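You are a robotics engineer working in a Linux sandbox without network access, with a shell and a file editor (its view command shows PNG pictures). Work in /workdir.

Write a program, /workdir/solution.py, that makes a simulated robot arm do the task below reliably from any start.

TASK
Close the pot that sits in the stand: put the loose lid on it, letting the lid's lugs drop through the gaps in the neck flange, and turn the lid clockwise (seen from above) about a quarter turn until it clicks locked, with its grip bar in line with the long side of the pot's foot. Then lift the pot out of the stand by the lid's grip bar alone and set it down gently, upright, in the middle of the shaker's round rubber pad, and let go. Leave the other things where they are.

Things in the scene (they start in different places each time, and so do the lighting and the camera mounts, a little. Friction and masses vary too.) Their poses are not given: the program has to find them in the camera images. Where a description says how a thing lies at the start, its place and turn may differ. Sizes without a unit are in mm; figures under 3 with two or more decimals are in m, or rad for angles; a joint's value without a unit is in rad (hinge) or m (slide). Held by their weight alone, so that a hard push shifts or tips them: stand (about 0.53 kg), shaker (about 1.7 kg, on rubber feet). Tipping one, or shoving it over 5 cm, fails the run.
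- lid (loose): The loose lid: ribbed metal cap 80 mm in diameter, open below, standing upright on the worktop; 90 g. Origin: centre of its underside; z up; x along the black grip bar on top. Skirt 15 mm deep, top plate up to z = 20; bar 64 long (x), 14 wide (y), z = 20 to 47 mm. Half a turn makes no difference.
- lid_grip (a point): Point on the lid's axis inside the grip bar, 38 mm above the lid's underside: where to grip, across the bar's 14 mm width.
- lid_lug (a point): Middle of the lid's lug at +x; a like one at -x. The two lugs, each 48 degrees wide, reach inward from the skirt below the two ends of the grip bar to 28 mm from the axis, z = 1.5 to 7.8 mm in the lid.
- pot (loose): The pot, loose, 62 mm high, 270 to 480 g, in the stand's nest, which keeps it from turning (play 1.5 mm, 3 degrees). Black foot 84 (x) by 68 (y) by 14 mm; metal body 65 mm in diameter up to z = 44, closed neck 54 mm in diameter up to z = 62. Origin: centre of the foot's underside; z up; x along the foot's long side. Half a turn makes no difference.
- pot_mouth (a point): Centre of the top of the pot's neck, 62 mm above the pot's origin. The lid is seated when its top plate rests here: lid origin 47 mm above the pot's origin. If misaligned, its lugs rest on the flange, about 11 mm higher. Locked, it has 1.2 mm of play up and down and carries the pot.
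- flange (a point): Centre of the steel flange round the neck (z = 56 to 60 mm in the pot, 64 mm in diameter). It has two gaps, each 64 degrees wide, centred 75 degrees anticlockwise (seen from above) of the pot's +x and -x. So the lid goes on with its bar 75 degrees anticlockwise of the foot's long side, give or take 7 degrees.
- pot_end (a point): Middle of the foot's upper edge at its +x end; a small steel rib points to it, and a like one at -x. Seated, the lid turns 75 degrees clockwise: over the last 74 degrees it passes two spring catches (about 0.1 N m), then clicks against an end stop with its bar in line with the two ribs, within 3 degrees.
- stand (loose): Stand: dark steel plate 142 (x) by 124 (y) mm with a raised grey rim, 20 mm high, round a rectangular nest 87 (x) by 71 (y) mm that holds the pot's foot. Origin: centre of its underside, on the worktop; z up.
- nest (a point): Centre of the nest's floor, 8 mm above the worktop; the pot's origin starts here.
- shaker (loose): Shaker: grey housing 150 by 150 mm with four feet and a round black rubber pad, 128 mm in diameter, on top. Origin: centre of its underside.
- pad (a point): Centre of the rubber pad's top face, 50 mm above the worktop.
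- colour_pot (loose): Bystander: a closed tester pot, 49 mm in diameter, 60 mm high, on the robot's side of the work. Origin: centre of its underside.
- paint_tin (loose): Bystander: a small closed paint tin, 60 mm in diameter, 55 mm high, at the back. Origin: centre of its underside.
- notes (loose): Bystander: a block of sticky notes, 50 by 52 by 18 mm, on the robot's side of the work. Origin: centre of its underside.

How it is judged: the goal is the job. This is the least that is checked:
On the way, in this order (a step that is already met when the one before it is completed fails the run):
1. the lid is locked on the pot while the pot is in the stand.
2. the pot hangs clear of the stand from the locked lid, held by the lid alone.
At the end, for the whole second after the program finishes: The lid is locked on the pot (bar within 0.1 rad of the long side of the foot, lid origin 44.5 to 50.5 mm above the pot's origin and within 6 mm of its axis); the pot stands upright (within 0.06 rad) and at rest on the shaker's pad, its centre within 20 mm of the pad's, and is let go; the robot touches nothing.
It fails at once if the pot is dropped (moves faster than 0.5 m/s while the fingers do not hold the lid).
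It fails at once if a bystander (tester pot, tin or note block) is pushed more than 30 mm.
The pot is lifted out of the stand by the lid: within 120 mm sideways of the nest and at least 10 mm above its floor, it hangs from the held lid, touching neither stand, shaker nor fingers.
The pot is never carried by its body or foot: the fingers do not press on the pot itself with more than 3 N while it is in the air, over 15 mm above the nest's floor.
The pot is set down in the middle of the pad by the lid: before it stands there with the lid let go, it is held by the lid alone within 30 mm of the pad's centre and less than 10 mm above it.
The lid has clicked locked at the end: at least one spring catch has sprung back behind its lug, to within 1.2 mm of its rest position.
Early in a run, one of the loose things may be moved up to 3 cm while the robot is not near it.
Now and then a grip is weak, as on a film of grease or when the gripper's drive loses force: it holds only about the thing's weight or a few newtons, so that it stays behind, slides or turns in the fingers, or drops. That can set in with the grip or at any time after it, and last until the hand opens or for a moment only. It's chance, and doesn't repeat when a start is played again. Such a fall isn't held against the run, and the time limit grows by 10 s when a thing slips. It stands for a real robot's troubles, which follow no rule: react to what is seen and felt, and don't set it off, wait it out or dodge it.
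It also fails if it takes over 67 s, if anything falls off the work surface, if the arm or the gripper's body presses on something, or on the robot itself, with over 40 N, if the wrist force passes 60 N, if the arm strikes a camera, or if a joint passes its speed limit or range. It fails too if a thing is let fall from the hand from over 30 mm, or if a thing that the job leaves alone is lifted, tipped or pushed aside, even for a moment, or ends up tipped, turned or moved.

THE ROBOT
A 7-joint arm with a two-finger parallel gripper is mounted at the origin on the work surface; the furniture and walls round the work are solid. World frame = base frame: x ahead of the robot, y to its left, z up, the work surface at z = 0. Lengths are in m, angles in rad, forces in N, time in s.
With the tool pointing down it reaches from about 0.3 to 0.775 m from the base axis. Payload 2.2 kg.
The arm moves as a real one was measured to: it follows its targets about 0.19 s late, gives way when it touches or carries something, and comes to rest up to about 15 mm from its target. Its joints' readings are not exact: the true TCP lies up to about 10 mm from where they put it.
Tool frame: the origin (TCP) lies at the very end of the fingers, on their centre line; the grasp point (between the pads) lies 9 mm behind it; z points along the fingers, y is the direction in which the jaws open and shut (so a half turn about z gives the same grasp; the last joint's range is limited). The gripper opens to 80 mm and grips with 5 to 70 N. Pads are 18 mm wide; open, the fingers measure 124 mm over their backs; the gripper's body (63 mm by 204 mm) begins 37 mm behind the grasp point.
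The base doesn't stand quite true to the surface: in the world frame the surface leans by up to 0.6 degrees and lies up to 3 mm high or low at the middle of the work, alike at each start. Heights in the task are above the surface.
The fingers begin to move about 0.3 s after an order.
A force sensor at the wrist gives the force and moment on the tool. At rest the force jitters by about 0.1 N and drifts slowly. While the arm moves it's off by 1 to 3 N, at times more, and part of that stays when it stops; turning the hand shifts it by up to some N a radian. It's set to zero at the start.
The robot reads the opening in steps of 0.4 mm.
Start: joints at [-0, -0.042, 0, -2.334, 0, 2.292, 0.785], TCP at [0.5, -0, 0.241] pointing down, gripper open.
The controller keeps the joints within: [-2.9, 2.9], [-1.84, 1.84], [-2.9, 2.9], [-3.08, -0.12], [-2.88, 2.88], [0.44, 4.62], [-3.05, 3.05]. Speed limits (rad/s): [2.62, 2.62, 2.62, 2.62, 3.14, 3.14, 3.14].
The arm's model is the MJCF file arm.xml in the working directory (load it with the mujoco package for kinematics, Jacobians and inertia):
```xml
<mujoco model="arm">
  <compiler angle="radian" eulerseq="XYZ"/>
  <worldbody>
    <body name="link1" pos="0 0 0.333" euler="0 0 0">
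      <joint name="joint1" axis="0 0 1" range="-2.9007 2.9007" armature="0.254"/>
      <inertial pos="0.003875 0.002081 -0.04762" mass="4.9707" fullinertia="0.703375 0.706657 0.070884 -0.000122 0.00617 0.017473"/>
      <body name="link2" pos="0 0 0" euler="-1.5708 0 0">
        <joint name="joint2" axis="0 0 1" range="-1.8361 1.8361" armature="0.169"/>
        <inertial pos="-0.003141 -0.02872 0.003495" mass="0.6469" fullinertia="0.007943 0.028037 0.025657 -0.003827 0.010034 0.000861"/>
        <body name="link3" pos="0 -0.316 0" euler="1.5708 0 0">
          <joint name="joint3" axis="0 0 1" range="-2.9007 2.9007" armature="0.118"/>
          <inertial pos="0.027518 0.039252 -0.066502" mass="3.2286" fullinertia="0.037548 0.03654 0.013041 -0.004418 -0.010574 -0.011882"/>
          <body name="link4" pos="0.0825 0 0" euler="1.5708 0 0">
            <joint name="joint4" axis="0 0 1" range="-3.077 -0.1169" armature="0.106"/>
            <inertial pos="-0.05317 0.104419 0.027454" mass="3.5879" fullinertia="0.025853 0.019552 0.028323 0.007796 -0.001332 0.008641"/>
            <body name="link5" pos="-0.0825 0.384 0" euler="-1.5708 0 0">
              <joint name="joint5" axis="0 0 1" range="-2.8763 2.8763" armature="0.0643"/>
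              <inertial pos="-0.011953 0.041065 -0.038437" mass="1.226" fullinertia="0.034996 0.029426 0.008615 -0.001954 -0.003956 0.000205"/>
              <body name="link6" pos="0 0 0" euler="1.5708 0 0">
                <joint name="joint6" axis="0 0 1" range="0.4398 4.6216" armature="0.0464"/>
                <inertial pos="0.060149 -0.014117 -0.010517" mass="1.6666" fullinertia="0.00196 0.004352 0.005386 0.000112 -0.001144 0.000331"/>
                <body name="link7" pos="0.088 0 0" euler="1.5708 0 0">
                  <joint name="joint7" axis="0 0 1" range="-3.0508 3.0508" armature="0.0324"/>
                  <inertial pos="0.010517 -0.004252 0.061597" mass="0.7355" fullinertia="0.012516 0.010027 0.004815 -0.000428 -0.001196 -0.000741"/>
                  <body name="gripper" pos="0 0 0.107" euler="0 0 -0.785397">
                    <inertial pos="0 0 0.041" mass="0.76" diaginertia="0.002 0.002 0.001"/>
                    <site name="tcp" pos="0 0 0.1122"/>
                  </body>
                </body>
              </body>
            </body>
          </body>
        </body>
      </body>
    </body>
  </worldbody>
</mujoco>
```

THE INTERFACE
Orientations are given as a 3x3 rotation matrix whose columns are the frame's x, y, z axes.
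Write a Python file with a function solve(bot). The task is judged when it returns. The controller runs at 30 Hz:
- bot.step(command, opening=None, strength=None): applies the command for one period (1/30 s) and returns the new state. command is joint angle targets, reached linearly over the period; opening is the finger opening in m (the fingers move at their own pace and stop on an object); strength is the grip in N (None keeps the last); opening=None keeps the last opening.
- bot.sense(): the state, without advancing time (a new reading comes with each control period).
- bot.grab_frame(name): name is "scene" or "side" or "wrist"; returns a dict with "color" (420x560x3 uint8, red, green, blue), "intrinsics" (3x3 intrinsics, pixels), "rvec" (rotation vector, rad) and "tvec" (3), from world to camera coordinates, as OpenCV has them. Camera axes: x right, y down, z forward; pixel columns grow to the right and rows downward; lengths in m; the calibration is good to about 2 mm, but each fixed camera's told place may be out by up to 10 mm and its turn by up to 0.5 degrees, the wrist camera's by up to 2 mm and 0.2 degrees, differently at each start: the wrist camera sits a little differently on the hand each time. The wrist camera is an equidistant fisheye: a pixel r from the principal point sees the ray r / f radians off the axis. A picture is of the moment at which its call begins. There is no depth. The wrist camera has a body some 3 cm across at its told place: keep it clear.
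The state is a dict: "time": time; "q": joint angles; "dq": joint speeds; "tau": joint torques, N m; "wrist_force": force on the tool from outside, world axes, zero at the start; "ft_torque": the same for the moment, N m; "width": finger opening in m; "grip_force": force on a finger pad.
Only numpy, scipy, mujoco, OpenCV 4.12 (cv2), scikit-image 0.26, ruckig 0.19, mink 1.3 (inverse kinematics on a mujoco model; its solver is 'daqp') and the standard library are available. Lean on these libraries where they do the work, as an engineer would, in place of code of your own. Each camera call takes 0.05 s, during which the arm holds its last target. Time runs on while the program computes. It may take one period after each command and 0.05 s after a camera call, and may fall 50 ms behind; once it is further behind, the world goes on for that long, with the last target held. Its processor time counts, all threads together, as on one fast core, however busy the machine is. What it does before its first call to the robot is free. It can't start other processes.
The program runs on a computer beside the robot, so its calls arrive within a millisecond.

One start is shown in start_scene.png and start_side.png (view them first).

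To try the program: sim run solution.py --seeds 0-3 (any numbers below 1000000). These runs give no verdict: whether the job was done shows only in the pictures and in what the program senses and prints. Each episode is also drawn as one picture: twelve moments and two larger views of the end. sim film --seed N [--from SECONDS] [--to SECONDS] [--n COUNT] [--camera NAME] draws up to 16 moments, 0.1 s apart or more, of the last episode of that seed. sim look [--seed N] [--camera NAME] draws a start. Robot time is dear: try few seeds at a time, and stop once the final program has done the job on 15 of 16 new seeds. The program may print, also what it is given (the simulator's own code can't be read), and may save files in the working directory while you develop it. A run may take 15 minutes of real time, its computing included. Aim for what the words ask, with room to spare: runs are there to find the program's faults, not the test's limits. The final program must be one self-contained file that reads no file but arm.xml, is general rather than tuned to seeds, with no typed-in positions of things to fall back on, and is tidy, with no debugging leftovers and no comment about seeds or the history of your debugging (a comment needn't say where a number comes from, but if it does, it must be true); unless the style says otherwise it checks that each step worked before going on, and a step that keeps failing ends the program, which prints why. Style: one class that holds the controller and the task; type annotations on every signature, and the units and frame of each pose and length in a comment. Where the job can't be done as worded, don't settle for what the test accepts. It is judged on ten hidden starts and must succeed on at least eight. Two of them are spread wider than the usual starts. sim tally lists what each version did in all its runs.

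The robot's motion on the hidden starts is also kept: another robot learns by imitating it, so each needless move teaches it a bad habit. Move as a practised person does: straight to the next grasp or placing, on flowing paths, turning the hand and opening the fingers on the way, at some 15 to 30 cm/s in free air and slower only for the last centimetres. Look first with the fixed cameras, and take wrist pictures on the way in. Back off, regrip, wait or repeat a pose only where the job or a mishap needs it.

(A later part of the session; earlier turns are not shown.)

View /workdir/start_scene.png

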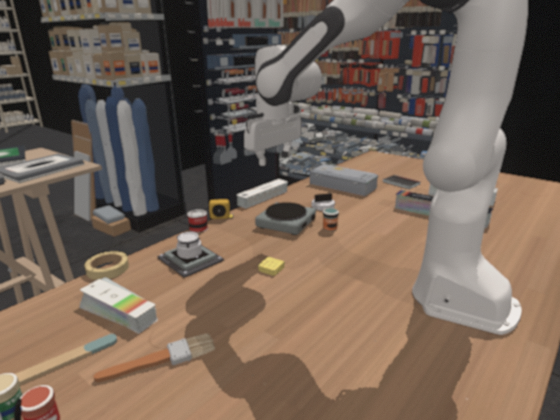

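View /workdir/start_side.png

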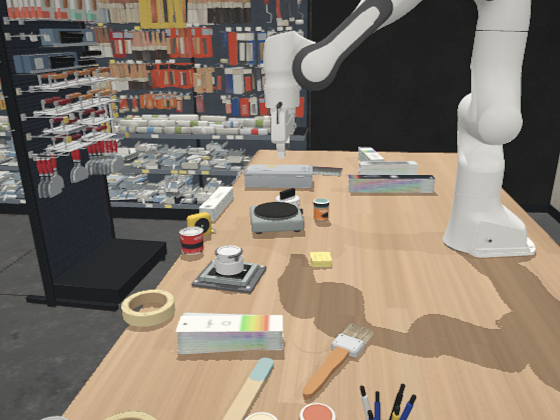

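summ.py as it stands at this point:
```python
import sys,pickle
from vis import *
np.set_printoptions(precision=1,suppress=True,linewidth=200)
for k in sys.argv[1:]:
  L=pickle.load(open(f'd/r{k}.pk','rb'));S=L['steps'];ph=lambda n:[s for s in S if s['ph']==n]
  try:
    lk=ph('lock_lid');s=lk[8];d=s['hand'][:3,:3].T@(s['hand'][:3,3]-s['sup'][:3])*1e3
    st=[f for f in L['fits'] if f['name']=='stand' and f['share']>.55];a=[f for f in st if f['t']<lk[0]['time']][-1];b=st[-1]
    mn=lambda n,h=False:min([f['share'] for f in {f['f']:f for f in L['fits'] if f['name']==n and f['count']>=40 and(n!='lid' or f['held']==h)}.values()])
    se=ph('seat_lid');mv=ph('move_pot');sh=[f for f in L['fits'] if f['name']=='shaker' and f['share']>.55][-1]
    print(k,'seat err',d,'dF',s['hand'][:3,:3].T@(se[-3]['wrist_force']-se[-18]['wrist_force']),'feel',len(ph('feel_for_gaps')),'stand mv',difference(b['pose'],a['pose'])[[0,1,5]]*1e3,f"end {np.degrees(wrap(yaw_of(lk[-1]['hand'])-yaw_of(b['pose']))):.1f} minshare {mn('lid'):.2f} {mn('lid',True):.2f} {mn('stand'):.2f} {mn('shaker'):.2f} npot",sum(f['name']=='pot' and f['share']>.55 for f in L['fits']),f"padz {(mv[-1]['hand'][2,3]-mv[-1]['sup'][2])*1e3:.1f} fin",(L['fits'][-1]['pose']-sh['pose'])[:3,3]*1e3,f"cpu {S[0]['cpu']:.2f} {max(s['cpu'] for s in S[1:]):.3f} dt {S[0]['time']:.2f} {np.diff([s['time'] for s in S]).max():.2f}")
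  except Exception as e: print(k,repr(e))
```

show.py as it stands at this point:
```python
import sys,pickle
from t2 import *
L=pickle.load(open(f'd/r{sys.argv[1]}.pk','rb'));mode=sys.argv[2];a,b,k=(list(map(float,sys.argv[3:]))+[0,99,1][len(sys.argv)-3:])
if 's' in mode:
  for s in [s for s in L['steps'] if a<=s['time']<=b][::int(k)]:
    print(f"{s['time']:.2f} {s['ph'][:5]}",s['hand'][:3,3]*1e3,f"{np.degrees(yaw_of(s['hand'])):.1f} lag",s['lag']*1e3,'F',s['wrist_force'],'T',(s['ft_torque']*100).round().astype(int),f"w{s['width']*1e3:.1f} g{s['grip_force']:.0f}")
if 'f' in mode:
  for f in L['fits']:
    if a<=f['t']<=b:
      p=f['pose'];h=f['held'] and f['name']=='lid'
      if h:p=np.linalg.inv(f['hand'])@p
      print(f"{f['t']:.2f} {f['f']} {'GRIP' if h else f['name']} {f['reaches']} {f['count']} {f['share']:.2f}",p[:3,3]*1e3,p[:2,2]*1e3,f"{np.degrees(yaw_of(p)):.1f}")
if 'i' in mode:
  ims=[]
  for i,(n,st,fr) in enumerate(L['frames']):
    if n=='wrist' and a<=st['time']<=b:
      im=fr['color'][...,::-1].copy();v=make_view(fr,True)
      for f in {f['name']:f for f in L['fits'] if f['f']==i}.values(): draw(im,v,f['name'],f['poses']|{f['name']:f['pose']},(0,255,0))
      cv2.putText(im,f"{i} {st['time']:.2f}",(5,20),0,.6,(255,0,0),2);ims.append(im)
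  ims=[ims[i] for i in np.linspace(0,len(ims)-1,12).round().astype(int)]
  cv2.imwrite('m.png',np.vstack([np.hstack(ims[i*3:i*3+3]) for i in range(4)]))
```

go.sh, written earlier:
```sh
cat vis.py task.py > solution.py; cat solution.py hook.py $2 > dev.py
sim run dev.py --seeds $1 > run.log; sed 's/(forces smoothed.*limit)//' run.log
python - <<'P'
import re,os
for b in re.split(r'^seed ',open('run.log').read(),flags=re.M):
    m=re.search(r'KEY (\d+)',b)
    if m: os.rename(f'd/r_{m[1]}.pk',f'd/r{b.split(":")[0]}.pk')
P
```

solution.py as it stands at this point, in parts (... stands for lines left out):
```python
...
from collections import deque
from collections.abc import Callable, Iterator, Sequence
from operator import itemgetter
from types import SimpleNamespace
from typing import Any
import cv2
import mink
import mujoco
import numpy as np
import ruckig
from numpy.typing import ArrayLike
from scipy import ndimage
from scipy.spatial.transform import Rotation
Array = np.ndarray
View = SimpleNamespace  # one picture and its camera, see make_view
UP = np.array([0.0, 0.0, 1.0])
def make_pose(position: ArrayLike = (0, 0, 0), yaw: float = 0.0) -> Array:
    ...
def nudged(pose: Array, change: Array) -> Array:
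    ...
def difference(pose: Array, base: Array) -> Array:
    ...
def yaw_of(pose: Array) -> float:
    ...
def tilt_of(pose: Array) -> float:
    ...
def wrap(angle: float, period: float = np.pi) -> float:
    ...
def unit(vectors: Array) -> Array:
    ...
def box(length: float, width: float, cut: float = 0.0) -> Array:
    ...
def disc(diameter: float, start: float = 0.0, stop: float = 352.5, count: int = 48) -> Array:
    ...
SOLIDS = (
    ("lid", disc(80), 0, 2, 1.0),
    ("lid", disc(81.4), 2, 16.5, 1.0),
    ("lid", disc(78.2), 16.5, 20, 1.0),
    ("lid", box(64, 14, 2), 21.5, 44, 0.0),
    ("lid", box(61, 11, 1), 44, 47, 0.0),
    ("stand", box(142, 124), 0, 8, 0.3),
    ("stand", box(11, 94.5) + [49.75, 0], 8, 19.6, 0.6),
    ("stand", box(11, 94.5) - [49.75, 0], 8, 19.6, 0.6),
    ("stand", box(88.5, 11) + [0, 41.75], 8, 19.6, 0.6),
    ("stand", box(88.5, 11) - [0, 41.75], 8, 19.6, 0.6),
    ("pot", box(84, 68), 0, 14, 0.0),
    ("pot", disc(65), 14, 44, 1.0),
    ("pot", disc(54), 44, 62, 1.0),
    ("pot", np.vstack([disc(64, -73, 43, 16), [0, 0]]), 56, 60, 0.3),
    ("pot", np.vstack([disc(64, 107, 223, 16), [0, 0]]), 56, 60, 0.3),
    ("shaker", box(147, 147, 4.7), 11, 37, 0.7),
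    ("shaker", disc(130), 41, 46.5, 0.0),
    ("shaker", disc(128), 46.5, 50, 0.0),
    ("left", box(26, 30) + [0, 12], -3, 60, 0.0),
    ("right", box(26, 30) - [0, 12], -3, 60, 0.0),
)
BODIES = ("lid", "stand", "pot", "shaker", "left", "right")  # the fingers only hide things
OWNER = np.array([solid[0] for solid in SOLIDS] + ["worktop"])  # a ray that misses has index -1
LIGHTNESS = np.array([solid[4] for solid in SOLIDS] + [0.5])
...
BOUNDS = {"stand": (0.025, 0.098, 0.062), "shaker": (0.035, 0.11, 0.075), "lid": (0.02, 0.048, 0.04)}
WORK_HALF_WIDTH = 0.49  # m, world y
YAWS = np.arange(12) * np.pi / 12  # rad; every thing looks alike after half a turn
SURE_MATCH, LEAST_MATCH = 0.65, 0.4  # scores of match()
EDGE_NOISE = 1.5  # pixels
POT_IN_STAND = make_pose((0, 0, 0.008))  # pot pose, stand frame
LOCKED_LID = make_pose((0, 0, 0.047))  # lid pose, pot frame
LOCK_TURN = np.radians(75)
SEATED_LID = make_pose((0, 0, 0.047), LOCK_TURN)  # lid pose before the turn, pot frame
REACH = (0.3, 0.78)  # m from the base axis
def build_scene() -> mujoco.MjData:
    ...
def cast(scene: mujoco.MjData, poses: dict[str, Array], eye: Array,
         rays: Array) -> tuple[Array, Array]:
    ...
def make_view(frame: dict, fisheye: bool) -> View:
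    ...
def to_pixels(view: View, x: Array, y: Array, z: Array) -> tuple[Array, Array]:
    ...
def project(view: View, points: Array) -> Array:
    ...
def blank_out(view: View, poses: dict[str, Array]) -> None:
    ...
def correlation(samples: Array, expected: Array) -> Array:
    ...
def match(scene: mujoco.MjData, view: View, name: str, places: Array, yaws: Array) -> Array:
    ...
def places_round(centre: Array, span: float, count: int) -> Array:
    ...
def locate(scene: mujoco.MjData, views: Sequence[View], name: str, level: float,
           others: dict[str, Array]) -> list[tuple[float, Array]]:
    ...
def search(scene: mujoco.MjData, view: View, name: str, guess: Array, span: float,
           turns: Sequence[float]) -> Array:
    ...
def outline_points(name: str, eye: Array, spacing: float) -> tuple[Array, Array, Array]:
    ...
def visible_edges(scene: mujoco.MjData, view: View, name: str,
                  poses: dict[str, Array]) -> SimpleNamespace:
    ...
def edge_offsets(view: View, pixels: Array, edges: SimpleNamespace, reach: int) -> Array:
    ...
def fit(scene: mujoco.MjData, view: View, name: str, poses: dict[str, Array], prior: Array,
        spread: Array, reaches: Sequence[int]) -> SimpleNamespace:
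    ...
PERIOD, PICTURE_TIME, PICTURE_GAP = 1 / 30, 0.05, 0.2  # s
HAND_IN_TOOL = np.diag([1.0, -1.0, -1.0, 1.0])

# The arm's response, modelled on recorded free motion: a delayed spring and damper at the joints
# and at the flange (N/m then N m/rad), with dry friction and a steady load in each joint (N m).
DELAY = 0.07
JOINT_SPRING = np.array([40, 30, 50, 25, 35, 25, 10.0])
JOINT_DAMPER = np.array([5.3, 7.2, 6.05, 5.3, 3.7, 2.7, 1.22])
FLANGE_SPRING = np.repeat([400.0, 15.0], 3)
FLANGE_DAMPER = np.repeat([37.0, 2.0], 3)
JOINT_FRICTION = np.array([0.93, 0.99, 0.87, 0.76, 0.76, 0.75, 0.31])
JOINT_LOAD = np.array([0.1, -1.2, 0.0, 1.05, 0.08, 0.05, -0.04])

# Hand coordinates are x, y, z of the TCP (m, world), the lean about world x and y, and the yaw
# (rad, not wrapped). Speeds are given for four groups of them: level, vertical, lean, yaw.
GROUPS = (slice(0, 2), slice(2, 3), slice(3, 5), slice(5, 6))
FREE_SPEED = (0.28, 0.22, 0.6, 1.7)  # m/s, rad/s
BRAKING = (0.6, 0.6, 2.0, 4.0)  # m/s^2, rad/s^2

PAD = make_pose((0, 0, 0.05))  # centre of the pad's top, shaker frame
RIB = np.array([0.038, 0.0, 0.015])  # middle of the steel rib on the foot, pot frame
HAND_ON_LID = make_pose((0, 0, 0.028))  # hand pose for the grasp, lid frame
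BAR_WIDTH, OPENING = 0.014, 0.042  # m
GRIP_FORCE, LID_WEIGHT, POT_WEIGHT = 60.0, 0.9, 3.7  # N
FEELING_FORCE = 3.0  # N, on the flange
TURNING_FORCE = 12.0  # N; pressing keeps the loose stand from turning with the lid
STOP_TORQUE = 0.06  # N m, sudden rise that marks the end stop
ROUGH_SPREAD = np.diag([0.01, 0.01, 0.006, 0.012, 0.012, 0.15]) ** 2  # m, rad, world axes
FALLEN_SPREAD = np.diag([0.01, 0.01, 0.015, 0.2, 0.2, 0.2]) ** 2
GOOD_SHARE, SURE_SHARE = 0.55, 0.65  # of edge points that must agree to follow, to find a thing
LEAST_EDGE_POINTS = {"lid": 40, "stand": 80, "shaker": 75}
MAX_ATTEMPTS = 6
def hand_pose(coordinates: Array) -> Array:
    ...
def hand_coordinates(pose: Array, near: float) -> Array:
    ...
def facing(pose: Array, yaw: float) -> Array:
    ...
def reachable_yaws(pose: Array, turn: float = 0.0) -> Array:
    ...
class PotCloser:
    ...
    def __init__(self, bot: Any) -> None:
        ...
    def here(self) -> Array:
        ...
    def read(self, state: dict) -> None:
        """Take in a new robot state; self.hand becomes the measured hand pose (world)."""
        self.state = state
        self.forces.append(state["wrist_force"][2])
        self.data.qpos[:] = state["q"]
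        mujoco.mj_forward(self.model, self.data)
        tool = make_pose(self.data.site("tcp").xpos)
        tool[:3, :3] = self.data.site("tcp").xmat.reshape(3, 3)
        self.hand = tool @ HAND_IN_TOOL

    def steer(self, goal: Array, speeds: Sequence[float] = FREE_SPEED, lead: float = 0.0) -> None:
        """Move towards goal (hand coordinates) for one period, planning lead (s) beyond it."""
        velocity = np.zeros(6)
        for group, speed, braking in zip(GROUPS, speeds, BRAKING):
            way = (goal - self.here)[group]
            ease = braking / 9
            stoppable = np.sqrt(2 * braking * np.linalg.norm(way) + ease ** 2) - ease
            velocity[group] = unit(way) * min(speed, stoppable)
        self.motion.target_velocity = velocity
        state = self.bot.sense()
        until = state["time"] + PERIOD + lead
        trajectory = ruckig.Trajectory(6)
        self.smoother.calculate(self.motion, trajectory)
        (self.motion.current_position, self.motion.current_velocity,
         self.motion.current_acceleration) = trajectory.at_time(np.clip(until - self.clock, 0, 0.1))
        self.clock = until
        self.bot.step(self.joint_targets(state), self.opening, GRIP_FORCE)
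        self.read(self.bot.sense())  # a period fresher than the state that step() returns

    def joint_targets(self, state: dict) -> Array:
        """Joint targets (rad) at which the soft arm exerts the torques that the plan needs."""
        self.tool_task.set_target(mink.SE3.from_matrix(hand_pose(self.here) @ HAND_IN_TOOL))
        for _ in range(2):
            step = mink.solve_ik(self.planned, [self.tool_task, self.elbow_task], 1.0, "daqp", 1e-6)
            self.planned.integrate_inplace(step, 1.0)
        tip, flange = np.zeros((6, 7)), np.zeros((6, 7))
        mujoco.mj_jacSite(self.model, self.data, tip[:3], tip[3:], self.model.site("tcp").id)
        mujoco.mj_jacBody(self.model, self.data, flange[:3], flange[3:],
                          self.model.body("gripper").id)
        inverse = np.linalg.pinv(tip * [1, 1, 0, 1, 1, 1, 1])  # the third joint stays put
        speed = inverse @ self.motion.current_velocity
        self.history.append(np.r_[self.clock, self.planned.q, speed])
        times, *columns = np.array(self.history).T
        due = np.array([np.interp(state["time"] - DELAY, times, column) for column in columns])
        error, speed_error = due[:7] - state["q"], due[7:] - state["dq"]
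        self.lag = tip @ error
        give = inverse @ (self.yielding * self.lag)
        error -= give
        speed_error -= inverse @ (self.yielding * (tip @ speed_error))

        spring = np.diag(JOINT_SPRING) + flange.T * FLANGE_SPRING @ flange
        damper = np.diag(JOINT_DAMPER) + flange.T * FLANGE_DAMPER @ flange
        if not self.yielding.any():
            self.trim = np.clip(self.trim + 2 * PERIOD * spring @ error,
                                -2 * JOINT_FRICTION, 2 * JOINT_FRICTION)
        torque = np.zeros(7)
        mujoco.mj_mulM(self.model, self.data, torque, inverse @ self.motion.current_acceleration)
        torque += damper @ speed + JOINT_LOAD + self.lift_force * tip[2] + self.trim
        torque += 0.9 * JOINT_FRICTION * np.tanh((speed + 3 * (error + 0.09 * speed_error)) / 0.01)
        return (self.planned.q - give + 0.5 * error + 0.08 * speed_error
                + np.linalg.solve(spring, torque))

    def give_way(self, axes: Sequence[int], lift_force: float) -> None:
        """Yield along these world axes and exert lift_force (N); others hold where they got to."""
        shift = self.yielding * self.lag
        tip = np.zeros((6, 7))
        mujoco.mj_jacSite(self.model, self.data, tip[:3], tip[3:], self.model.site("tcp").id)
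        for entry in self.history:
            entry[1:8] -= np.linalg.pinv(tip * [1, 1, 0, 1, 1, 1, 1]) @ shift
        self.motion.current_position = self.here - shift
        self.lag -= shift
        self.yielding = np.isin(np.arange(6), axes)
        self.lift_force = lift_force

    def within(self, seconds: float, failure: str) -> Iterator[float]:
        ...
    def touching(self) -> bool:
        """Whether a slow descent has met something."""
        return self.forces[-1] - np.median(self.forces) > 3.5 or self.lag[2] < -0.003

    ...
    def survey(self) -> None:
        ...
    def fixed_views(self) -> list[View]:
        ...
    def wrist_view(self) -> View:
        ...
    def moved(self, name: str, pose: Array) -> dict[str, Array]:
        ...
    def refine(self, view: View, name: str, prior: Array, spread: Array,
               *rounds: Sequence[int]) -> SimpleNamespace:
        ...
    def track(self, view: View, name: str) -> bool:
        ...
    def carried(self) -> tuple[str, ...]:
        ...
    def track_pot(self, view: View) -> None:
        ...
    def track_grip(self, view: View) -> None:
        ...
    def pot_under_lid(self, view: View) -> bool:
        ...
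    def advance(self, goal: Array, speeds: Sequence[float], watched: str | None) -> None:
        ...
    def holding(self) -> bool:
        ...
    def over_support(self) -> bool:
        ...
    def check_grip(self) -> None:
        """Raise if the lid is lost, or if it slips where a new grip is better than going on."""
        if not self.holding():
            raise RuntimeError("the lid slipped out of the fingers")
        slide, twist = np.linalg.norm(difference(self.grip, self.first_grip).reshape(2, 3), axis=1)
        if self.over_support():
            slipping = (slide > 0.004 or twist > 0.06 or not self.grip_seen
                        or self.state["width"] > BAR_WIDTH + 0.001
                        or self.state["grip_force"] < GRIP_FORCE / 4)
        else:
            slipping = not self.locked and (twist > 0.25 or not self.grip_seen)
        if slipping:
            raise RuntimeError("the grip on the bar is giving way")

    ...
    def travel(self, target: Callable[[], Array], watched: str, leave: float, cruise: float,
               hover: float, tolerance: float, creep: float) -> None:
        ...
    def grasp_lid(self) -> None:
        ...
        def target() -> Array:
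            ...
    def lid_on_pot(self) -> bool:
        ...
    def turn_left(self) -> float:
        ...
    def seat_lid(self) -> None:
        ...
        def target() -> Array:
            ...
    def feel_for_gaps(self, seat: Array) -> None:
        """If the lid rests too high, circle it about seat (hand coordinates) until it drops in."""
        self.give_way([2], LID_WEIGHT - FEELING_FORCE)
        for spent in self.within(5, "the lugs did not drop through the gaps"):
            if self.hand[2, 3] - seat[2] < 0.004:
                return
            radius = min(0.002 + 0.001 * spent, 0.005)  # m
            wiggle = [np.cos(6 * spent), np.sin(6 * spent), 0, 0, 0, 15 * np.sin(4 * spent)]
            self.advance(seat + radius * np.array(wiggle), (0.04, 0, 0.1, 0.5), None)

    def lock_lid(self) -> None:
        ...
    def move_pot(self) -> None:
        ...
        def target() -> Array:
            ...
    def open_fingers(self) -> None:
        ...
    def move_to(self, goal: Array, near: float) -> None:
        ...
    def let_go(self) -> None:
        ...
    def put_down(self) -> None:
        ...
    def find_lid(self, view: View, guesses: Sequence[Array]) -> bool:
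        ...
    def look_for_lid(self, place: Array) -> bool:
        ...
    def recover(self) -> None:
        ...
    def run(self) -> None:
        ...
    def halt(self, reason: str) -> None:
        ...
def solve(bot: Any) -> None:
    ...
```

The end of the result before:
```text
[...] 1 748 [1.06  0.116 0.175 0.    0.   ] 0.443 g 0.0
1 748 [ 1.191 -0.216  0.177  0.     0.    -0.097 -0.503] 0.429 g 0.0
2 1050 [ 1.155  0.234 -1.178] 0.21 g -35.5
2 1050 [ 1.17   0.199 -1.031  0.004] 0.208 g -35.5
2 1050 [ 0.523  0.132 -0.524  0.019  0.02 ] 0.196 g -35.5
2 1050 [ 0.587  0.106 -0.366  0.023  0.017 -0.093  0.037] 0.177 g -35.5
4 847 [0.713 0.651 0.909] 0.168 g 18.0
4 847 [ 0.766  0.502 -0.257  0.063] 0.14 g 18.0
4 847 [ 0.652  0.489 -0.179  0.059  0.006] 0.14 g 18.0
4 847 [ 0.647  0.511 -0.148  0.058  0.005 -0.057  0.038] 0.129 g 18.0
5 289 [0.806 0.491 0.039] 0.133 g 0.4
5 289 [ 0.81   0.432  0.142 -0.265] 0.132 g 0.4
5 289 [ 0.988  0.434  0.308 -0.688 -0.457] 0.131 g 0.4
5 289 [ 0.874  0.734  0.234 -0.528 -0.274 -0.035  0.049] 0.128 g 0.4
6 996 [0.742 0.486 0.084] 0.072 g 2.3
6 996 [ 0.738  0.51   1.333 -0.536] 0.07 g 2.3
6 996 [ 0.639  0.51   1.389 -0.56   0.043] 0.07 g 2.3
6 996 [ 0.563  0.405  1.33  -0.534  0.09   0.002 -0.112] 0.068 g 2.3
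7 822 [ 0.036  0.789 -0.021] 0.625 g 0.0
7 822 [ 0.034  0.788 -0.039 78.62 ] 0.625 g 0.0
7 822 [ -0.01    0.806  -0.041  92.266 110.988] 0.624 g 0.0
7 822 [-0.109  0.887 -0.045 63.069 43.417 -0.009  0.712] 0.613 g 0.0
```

```bash
cd /workdir; for dl in .037 .055 .085; do echo $dl; sed "s/-.07,T/-$dl,T/; s/for cols in.*/for cols in([0,1,2,3,4,5],):/" id2.py > id3.py; python id3.py; done; python - <<'E'
import pickle,numpy as np
S=pickle.load(open('/workdir/d/r7.pk','rb'))['steps']
for s in S[:26]: print(round(s['time'],3),s['cmd'][6].round(4),s['q'][6].round(4),s['dq'][6].round(3),s['tau'][6].round(2))
L,F=pickle.load(open('/workdir/d/p0.pk','rb'))
for q,s in L[88:98]: print(round(s['time'],3),q[6].round(4),s['q'][6].round(4),s['dq'][6].round(3),s['tau'][6].round(2))
E
```

```text
.037
1 748 [0.865 5.12  0.415 0.    0.    0.277] 0.913 g 0.0
2 1050 [-0.101  1.809  0.103  0.029  0.032  0.03 ] 0.753 g -35.5
4 847 [ 1.526  2.45  -0.466  0.064 -0.049  0.287] 0.495 g 18.0
5 289 [ 0.635  1.595 -0.03  -0.146  0.242  0.159] 0.317 g 0.4
6 996 [-0.911  1.131  2.589 -1.049  0.67   0.07 ] 0.158 g 2.3
7 822 [ -0.017   1.562  -0.113 111.414 115.857   0.084] 0.615 g 0.0
.055
1 748 [0.994 2.258 0.279 0.    0.    0.105] 0.584 g 0.0
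2 1050 [ 0.267  0.856 -0.224  0.024  0.025  0.007] 0.331 g -35.5
4 847 [ 0.988  1.366 -0.208  0.056 -0.016  0.117] 0.21 g 18.0
5 289 [ 0.7    1.084  0.034 -0.164  0.179  0.044] 0.164 g 0.4
6 996 [-0.063  0.783  1.941 -0.787  0.329  0.034] 0.106 g 2.3
7 822 [ -0.004   1.136  -0.073  98.572 114.884   0.042] 0.599 g 0.0
.085
1 748 [ 0.944 -1.556  0.073  0.     0.    -0.384] 0.675 g 0.0
2 1050 [ 0.889 -0.624 -0.359  0.025  0.008 -0.256] 0.477 g -35.5
4 847 [ 0.417 -0.322 -0.128  0.063  0.02  -0.238] 0.328 g 18.0
5 289 [ 1.085 -0.785  0.373 -0.766 -0.672 -0.134] 0.226 g 0.4
6 996 [ 1.16   0.281  0.991 -0.397 -0.171 -0.027] 0.078 g 2.3
7 822 [-0.022  0.499 -0.011 89.86  83.728 -0.054] 0.675 g 0.0
0.233 0.6265 0.7854 0.0 0.04
0.267 0.5245 0.7854 0.0 0.04
0.35 0.4506 0.7265 -1.372 -0.33
0.383 0.3944 0.6833 -1.185 0.02
0.417 0.2889 0.6436 -1.273 -0.71
0.45 0.2137 0.5981 -1.446 -0.59
0.483 0.1456 0.5451 -1.768 -0.98
0.517 0.05 0.4818 -1.99 -0.62
0.6 -0.0202 0.3106 -2.073 -0.13
0.633 -0.068 0.2474 -1.685 0.25
0.667 -0.1553 0.1937 -1.613 -0.55
0.7 -0.2204 0.1394 -1.622 -0.36
0.733 -0.2797 0.0838 -1.746 -0.7
0.767 -0.3757 0.0238 -1.833 -0.46
0.85 -0.4509 -0.1326 -1.905 0.03
0.883 -0.4975 -0.1898 -1.513 0.22
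0.917 -0.5855 -0.239 -1.525 -0.69
0.95 -0.6352 -0.291 -1.57 -0.39
0.983 -0.6775 -0.3453 -1.721 -0.73
1.017 -0.7443 -0.4039 -1.754 -0.35
1.1 -0.7773 -0.5422 -1.547 0.03
1.133 -0.7945 -0.5883 -1.206 0.13
1.167 -0.8306 -0.6262 -1.124 -0.42
1.2 -0.8471 -0.6624 -1.025 -0.16
1.233 -0.8606 -0.6955 -0.986 -0.38
1.267 -0.8799 -0.7274 -0.912 -0.21
3.217 0.8965 1.1243 -0.913 -0.44
3.25 0.8521 1.0924 -0.995 -0.45
3.283 0.8068 1.0578 -1.072 -0.43
3.317 0.761 1.0209 -1.139 -0.43
3.35 0.715 0.9819 -1.198 -0.41
3.433 0.6693 0.8777 -1.242 -0.12
3.467 0.624 0.8395 -1.034 -0.04
3.5 0.5798 0.8064 -0.986 -0.4
3.533 0.5367 0.7729 -1.031 -0.42
3.567 0.4953 0.7377 -1.078 -0.41
```

```bash
cd /workdir; python - <<'E'
s=open('task.py').read()
def rep(a,b):
    global s
    assert a in s,a
    s=s.replace(a,b)
rep("""        self.bot.step(self.joint_targets(state), self.opening, GRIP_FORCE)
        self.read(self.bot.sense())  # a period fresher than the state that step() returns
""","""        self.read(self.bot.step(self.joint_targets(state), self.opening, GRIP_FORCE))
""")
rep("[5.3, 7.2, 6.05, 5.3, 3.7, 2.7, 1.22]","[4.3, 6.2, 5.3, 5.5, 3.5, 2.5, 1.22]")
rep("[0.93, 0.99, 0.87, 0.76, 0.76, 0.75, 0.31]","[1.06, 0.55, 0.87, 0.65, 0.8, 0.74, 0.31]")
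rep("[0.1, -1.2, 0.0, 1.05, 0.08, 0.05, -0.04])","""[0.17, -0.45, 0.0, -0.18, 0.04, 0.08, -0.04])
FRICTION_PER_GRAVITY = np.array([0, 0.018, 0, 0.006, 0, 0, 0])  # shares of the gravity torque
LOAD_PER_GRAVITY = np.array([0, 0.021, 0, 0.059, 0, 0, 0])""")
rep("""        torque += damper @ speed + JOINT_LOAD + self.lift_force * tip[2] + self.trim
        torque += 0.9 * JOINT_FRICTION * np""","""        gravity = self.data.qfrc_bias
        friction = JOINT_FRICTION + FRICTION_PER_GRAVITY * abs(gravity)
        torque += damper @ speed + JOINT_LOAD + LOAD_PER_GRAVITY * gravity
        torque += self.lift_force * tip[2] + self.trim
        torque += 0.95 * friction * np""")
rep("self.trim + 2 * PERIOD","self.trim + 3 * PERIOD")
rep("60.0, 0.9","70.0, 0.9");rep("FEELING_FORCE = 3.0","FEELING_FORCE = 5.0");rep("GRIP_FORCE / 4","GRIP_FORCE / 3")
rep("return self.forces[-1] - np.median(self.forces) > 3.5 or self.lag[2] < -0.003","""push = min(self.forces[-1], self.forces[-3]) - np.median(self.forces)  # N
        return push > 3.0 or self.lag[2] < -0.003""")
rep("""            if self.hand[2, 3] - seat[2] < 0.004:
                return
            radius = min(0.002 + 0.001 * spent, 0.005)  # m
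""","""            height = self.hand[2, 3] - seat[2]
            if height < 0.004:
                return
            radius = min(0.002 + 0.001 * spent, 0.006) if height > 0.008 else 0.0005 * spent  # m
""")
# one Jacobian for controller and give_way
rep("""        self.hand = tool @ HAND_IN_TOOL
""","""        self.hand = tool @ HAND_IN_TOOL

    def jacobians(self) -> tuple[Array, Array, Array]:
        \"\"\"World Jacobians of flange and TCP, and the latter's inverse with the third joint still.\"\"\"
        flange, tip = np.zeros((2, 6, 7))
        mujoco.mj_jacBody(self.model, self.data, flange[:3], flange[3:], self.model.body("gripper").id)
        mujoco.mj_jacSite(self.model, self.data, tip[:3], tip[3:], self.model.site("tcp").id)
        return flange, tip, np.linalg.pinv(tip * [1, 1, 0, 1, 1, 1, 1])
""")
a=s.index("        tip, flange = np.zeros((6, 7)),");b=s.index("        speed = inverse @")
s=s[:a]+"        flange, tip, inverse = self.jacobians()\n"+s[b:]
a=s.index("        tip = np.zeros((6, 7))");b=s.index("        self.motion.current_position = self.here - shift")
s=s[:a]+"        joint_shift = self.jacobians()[2] @ shift\n        for entry in self.history:\n            entry[1:8] -= joint_shift\n"+s[b:]
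open('task.py','w').write(s)
E
cat > f_base.py <<'E'
T0=[None]
def ph(): return LOG['ev'][-1][1]
def since(): return C.state['time']-LOG['ev'][-1][0]
def tamper(o,f):
    if T0[0] is None and trig(): T0[0]=C.state['time'];print('inject',T0[0])
    if T0[0] is not None and C.state['time']-T0[0]<.45 and o==0: return .019,f
    return o,f
E
(cat f_base.py; echo "def trig(): return ph()=='seat_lid' and since()>.9") > fa.py
(cat f_base.py; echo "def trig(): return ph()=='move_pot' and since()>1.1") > fb.py
(cat f_base.py; echo "def trig(): return ph()=='lock_lid' and since()>.6") > fc.py
(cat f_base.py; echo "def trig(): return ph()=='move_pot'"; echo "SEATED_LID=make_pose((.002,.003,.047),LOCK_TURN)") > fd.py
for x in "12 fa" "7 fb" "5 fc" "11 fd"; do set -- $x; bash go.sh $1 $2.py; done; python summ.py 12 7 5 11
```

```text
seed 12: ran (17.3 s, 0.22 s of it while the program computed)
  peaks : {'wrist_N': 11.65, 'joint_speed': 0.69}
  printed:
    inject 2.95
    3.5 s: the grip on the bar is giving way
    Done: the locked pot stands on the pad.
    KEY 219880798 True survey@0.0 grasp_lid@0.0 seat_lid@2.02 recover@3.52 put_down@3.52 find_lid@4.43 find_lid@5.22 grasp_lid@5.22 seat_lid@6.97 feel_for_gaps@8.7 lock_lid@9.5 move_pot@11.22 let_go@14.78
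seed 12 drawn, picture: /workdir/pics/film_50_12.png
1 run
seed 7: ran (17.13 s, 0.25 s of it while the program computed)
  peaks : {'wrist_N': 14.02, 'joint_speed': 0.66}
  printed:
    inject 8.3
    9.2 s: the lid slipped out of the fingers
    Done: the locked pot stands on the pad.
    KEY 219962821 True survey@0.0 grasp_lid@0.0 seat_lid@2.05 feel_for_gaps@5.05 lock_lid@5.05 move_pot@7.17 recover@9.2 put_down@9.2 find_lid@9.77 find_lid@10.58 grasp_lid@10.58 move_pot@12.3 let_go@14.62
seed 7 drawn, picture: /workdir/pics/film_51_7.png
1 run
seed 5: ran (15.63 s, 0.12 s of it while the program computed)
  peaks : {'wrist_N': 14.24, 'joint_speed': 0.69}
  printed:
    inject 6.9833
    7.3 s: the grip on the bar is giving way
    Done: the locked pot stands on the pad.
    KEY 220051613 True survey@0.0 grasp_lid@0.0 seat_lid@2.62 feel_for_gaps@6.37 lock_lid@6.37 recover@7.3 find_lid@7.67 grasp_lid@7.67 lock_lid@8.98 move_pot@10.42 let_go@13.12
seed 5 drawn, picture: /workdir/pics/film_52_5.png
1 run
seed 11: ran (16.47 s, 0.11 s of it while the program computed)
  peaks : {'wrist_N': 16.12, 'joint_speed': 0.69}
  printed:
    inject 8.9667
    9.3 s: the grip on the bar is giving way
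    Done: the locked pot stands on the pad.
    KEY 220168493 True survey@0.0 grasp_lid@0.0 seat_lid@2.7 feel_for_gaps@4.87 lock_lid@6.93 move_pot@8.97 recover@9.33 put_down@9.33 find_lid@10.43 grasp_lid@10.43 move_pot@11.21 let_go@13.96
seed 11 drawn, picture: /workdir/pics/film_53_11.png
1 run
12 seat err [-1.7  0.9  1.2] dF [-1.2 -0.6  4.9] feel 24 stand mv [0.5 0.3 2. ] end 0.1 minshare 0.22 0.30 0.76 0.99 npot 3 padz -0.4 fin [ 1.2 -1.2 94.8] cpu 0.47 0.534 dt 0.23 0.25
7 seat err [ 0.5 -0.8  0.8] dF [-1.6  0.6  9.5] feel 0 stand mv [ 0.8  1.2 -0.6] end -2.6 minshare 0.20 0.20 0.80 0.98 npot 10 padz -0.8 fin [ 0.9 -1.3 94.5] cpu 0.36 0.619 dt 0.27 0.25
5 seat err [ 0.3 -0.9  0.4] dF [-3.3  1.4  9.5] feel 0 stand mv [ 0.3 -1.   0.5] end -2.3 minshare 0.21 0.73 0.76 0.95 npot 11 padz -0.7 fin [ 1.2  0.5 94.7] cpu 0.51 0.341 dt 0.23 0.15
11 seat err [-1.1 -0.4  2.4] dF [-0.2  0.8  6.1] feel 62 stand mv [-4.6 -0.1 -0.4] end -2.5 minshare 0.63 0.80 0.71 0.78 npot 8 padz 0.5 fin [ 1.2 -0.4 95.5] cpu 0.34 0.349 dt 0.23 0.14
```

```bash
cd /workdir; python show.py 12 f 4.4 10 | grep -v '(22, 14)\|(10, 6)'; python show.py 12 s 7 9.6 3; python show.py 12 i 3 9.6; python show.py 5 s 5 6.5 3
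```

View /workdir/m.png

```text
4.43 15 lid (5, 3) 82 0.18 [574.7 242.3 120.6] [-0.6  8. ] 62.7
4.43 15 lid (5, 3) 78 0.22 [575.6 240.3 126.1] [ 87.7 376.2] 62.6
4.43 15 lid (5, 3) 0 0.00 [454.6 -66.7   1. ] [0.6 9.2] 91.0
4.43 15 lid (5, 3) 0 0.00 [454.6 -66.7   1. ] [0.6 9.2] 91.0
5.22 16 lid (5, 3) 63 0.98 [527.5 176.3  -1.1] [0.5 1.5] -104.9
5.22 16 lid (5, 3) 63 1.00 [527.2 175.6  -2.1] [ 7.  28.4] -105.1
5.22 16 lid (5, 3) 63 0.95 [528.  177.3   1. ] [-0.4 -1.6] 75.0
5.22 16 lid (5, 3) 63 0.98 [527.4 176.1  -1.3] [ 4.2 16.9] 74.9
5.22 16 lid (5, 3) 63 0.86 [529.1 179.7   6.1] [-1.7 -7.5] -105.1
5.22 16 lid (5, 3) 63 0.97 [527.7 176.8   0. ] [ 0.1 -0.4] -105.0
5.50 17 lid (7, 3) 63 0.98 [527.5 176.3  -1.2] [0.9 2.7] -104.9
5.75 18 lid (7, 3) 76 0.99 [527.1 177.5  -1.4] [-1.2  4.6] -105.0
6.00 19 lid (7, 3) 87 1.00 [526.3 178.8  -1.7] [-3.6  7.1] -104.9
6.25 20 lid (7, 3) 100 0.96 [526.  179.7  -1.1] [-5.4  6.8] -104.9
6.97 21 GRIP (8, 4) 76 0.89 [  0.1   0.9 -26.7] [-0.2 -0.1] -0.0
7.22 22 GRIP (8, 4) 77 0.91 [  0.2   0.9 -26.4] [-0.4 -0.2] -0.0
7.47 23 GRIP (8, 4) 76 0.92 [  0.2   0.9 -26.3] [-0.6 -0.4] -0.0
7.72 24 GRIP (8, 4) 76 0.93 [  0.2   0.9 -26.3] [-0.7 -0.6] -0.0
7.72 24 stand (16, 9) 183 0.82 [611.6 275.8  -1.6] [1.6 6.3] 165.2
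7.72 24 stand (6, 3) 182 0.86 [611.6 275.6  -1.7] [2.5 5.9] 165.2
7.72 24 pot (5, 3) 85 0.88 [611.1 276.    6.3] [2.5 6. ] 165.0
7.97 25 GRIP (8, 4) 62 0.82 [  0.1   0.9 -26.4] [-0.9 -0.6] -0.0
7.97 25 stand (7, 3) 173 0.99 [612.  274.5  -1.6] [0.1 5.8] 165.2
7.97 25 pot (5, 3) 49 0.86 [611.5 275.    6.4] [-0.   5.9] 165.1
8.22 26 GRIP (8, 4) 60 0.83 [ -0.1   0.9 -26.5] [-1.  -0.7] -0.0
8.22 26 stand (7, 3) 178 0.84 [611.8 274.7  -1.4] [-2.7  7.1] 165.3
8.22 26 pot (5, 3) 17 1.00 [611.4 275.1   6.6] [-2.8  7.2] 165.1
9.53 27 GRIP (8, 4) 60 0.77 [ -0.    0.9 -26.5] [-1.1 -0.8] -0.0
9.53 27 stand (7, 3) 206 0.77 [611.5 275.3  -1. ] [-4.   9.5] 165.3
9.53 27 pot (5, 3) 16 0.12 [611.  275.7   7.1] [-4.   9.7] 165.2
9.78 28 GRIP (8, 4) 61 0.77 [ -0.1   0.9 -26.6] [-1.2 -0.7] -0.0
9.78 28 stand (7, 3) 206 0.78 [611.2 275.2  -1.2] [-4.5 10.8] 165.3
9.78 28 pot (5, 3) 15 0.07 [610.7 275.6   6.8] [-4.6 10.9] 165.2
7.05 seat_ [527.  180.1  26.5] 75.2 lag [-1.1 -0.3  0.5 -0.3 -0.7 -1.4] F [ 0.9 -0.5  0.2] T [2 9 0] w13.6 g70
7.15 seat_ [527.1 180.2  27. ] 75.2 lag [-1.3 -0.3  1.1 -0.5 -0.1 -1.4] F [-0.  -1.  -2.8] T [-1  8  1] w13.6 g70
7.30 seat_ [527.1 180.1  35.2] 75.2 lag [-1.1 -0.1  1.1  0.  -0.  -1.1] F [ 0.5 -2.  -1.4] T [0 7 0] w13.6 g70
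7.40 seat_ [526.5 179.6  66.7] 75.2 lag [-0.6  0.2 -0.7  0.5  0.7 -0.8] F [ 0.7 -1.7  0.5] T [-7 12  2] w13.6 g70
7.55 seat_ [527.4 181.4  89.4] 74.3 lag [ 0.9  0.3 -1.9 -0.2  0.6 -0.3] F [ 1.3 -2.9 -0.8] T [-21  24  -3] w13.6 g70
7.65 seat_ [545.7 202.2 119.4] 67.3 lag [ 0.8 -1.  -3.7 -0.7  1.5  0.8] F [ 0.4 -1.3  1.7] T [-5  1 -2] w13.6 g70
7.80 seat_ [560.5 222.7 132.4] 63.3 lag [ 3.3  0.  -3.5 -0.1  0.9  3.6] F [0.6 0.3 0. ] T [ 0  5 -1] w13.6 g70
7.90 seat_ [581.9 250.8 140.9] 60.3 lag [ 2.3 -1.2 -2.4 -1.4  2.3  3.8] F [ 1.2  0.7 -0.1] T [16 -3  0] w13.6 g70
8.05 seat_ [593.6 261.8 139.1] 60.1 lag [ 1.4 -0.3  1.2  2.7  0.7  0.7] F [-0.4 -0.3 -1.1] T [8 2 0] w13.6 g70
8.15 seat_ [608.  271.7 124. ] 60.0 lag [-1.1 -0.3  2.4  1.7  1.   0.5] F [ 0.4  0.1 -1.4] T [13 -9  0] w13.6 g70
8.30 seat_ [612.1 274.  112.5] 60.1 lag [-1.7  0.1  3.2  1.2  0.   0.7] F [ 0.5 -1.2 -1.4] T [4 2 1] w13.6 g70
8.40 seat_ [613.9 274.9 100.2] 60.1 lag [-1.9  0.3  3.2  0.4 -0.5  1. ] F [ 0.4 -0.9 -1.4] T [-1  5  0] w13.6 g70
8.50 seat_ [613.8 274.7  96.4] 60.2 lag [-1.8  0.6  2.2  1.2 -0.4 -1. ] F [ 0.5 -0.4 -0.9] T [ 3  7 -1] w13.6 g70
8.60 seat_ [613.7 274.7  95.1] 60.2 lag [-1.7  0.6  0.5  0.7  0.3 -1.2] F [ 0.4 -0.7 -0.7] T [3 5 1] w13.6 g70
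8.70 seat_ [613.7 274.7  94.2] 60.2 lag [-1.7  0.6 -1.6  0.2  1.  -1.2] F [-0.2 -1.   3.6] T [-1 35  2] w13.6 g70
8.80 feel_ [613.8 274.8  94.2] 60.2 lag [-1.8  0.5 -4.6 -0.1  1.6 -1.2] F [-0.3 -1.2  5.4] T [-4 40  2] w13.6 g70
8.90 feel_ [613.8 274.8  94.2] 60.3 lag [-0.9  0.7 -6.2  0.2  0.9 -0.2] F [ 0.5 -1.1  4. ] T [ 3 12 -2] w13.6 g70
9.00 feel_ [613.9 275.2  94.1] 60.7 lag [-0.5  1.  -6.1  0.6  0.   0.5] F [ 0.5 -2.   3.7] T [-27  26   2] w13.6 g70
9.10 feel_ [613.5 275.6  94. ] 61.3 lag [-0.8  1.4 -6.   0.8 -0.3  0.1] F [ 1.3 -0.9  0.4] T [2 0 0] w13.6 g70
9.20 feel_ [611.  275.9  91.8] 61.8 lag [ 0.6  1.4 -3.8  2.5 -4.1 -0. ] F [ 1.7 -1.1 -0.9] T [  2 -33   0] w13.6 g70
9.30 feel_ [608.8 276.   88.7] 62.1 lag [ 1.7  0.9 -0.7  2.1 -3.6 -0.6] F [ 1.5 -0.  -1. ] T [ 10 -18   0] w13.6 g70
9.40 feel_ [608.2 274.9  86.9] 62.1 lag [ 1.6  0.9  1.1  1.4 -2.1 -0.6] F [ 0.4 -0.4 -0.1] T [16 -4  1] w13.6 g70
9.50 feel_ [609.  274.2  84.9] 61.4 lag [ 1.5  1.   3.1  2.1 -3.6 -1. ] F [1.  0.3 0.1] T [15  1  1] w13.6 g70
5.02 seat_ [460.2 163.3 140.7] 60.0 lag [-0.3 -2.6  0.6 -0.8 -0.3  1.7] F [-2.2  0.1 -1. ] T [-1 20  3] w13.6 g70
5.12 seat_ [463.2 185.9 139.2] 61.5 lag [-0.6 -2.7  0.  -0.3  2.4 -2.7] F [-0.5  0.3 -0.7] T [-1  8  8] w13.6 g70
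5.27 seat_ [468.2 208.  133.2] 64.4 lag [-1.8 -2.4  1.3  1.5  1.1 -0.7] F [-1.2 -0.9 -0.3] T [-1 13  6] w13.6 g70
5.37 seat_ [470.7 217.2 123.9] 65.0 lag [-2.4 -1.9  1.5  2.2 -1.8 -3.2] F [-1.1 -0.5 -1.2] T [-2  8  6] w13.6 g70
5.52 seat_ [472.1 221.8 107.3] 64.8 lag [-2.3 -1.   2.   1.5 -1.  -0.3] F [-1.4 -0.8 -1.5] T [-2  9  7] w13.6 g70
5.62 seat_ [471.8 222.1  99.2] 64.9 lag [-1.6 -0.6  2.2  2.2 -2.2 -0.5] F [-1.1 -1.8 -1.9] T [-12  11   6] w13.6 g70
5.77 seat_ [472.2 221.4  95.5] 64.8 lag [-1.9 -0.3  0.3  1.6 -0.4  0.7] F [-1.3 -1.4 -0.5] T [-11  13   6] w13.6 g70
5.87 seat_ [471.9 221.4  93.1] 64.9 lag [-1.5 -0.2 -0.4  1.6 -0.  -0.1] F [-1.4 -2.1 -0.3] T [-12  11   6] w13.6 g70
5.97 seat_ [471.6 221.3  90.2] 65.0 lag [-1.2 -0.1 -0.5  1.4  0.4 -0.2] F [-1.7 -2.  -0.5] T [-12  12   5] w13.6 g70
6.07 seat_ [471.4 221.2  87.2] 65.0 lag [-1.  -0.1 -0.4  1.3  0.1 -0.2] F [-1.  -2.  -0.7] T [-11  10   6] w13.6 g70
6.17 seat_ [471.3 221.2  84.1] 65.0 lag [-0.9 -0.1 -0.4  1.   0.4 -0.2] F [-1.1 -1.6 -0.7] T [-10  11   7] w13.6 g70
6.27 seat_ [471.  221.1  81. ] 65.0 lag [-0.6  0.  -0.3  1.   0.1 -0.3] F [-1.4 -1.2 -1.3] T [-12  12   5] w13.6 g70
6.37 seat_ [471.4 221.3  79. ] 65.0 lag [-1.  -0.2 -1.3 -0.4  2.6 -0.3] F [-2.3 -2.4  3.7] T [-23  41   8] w13.6 g70
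```

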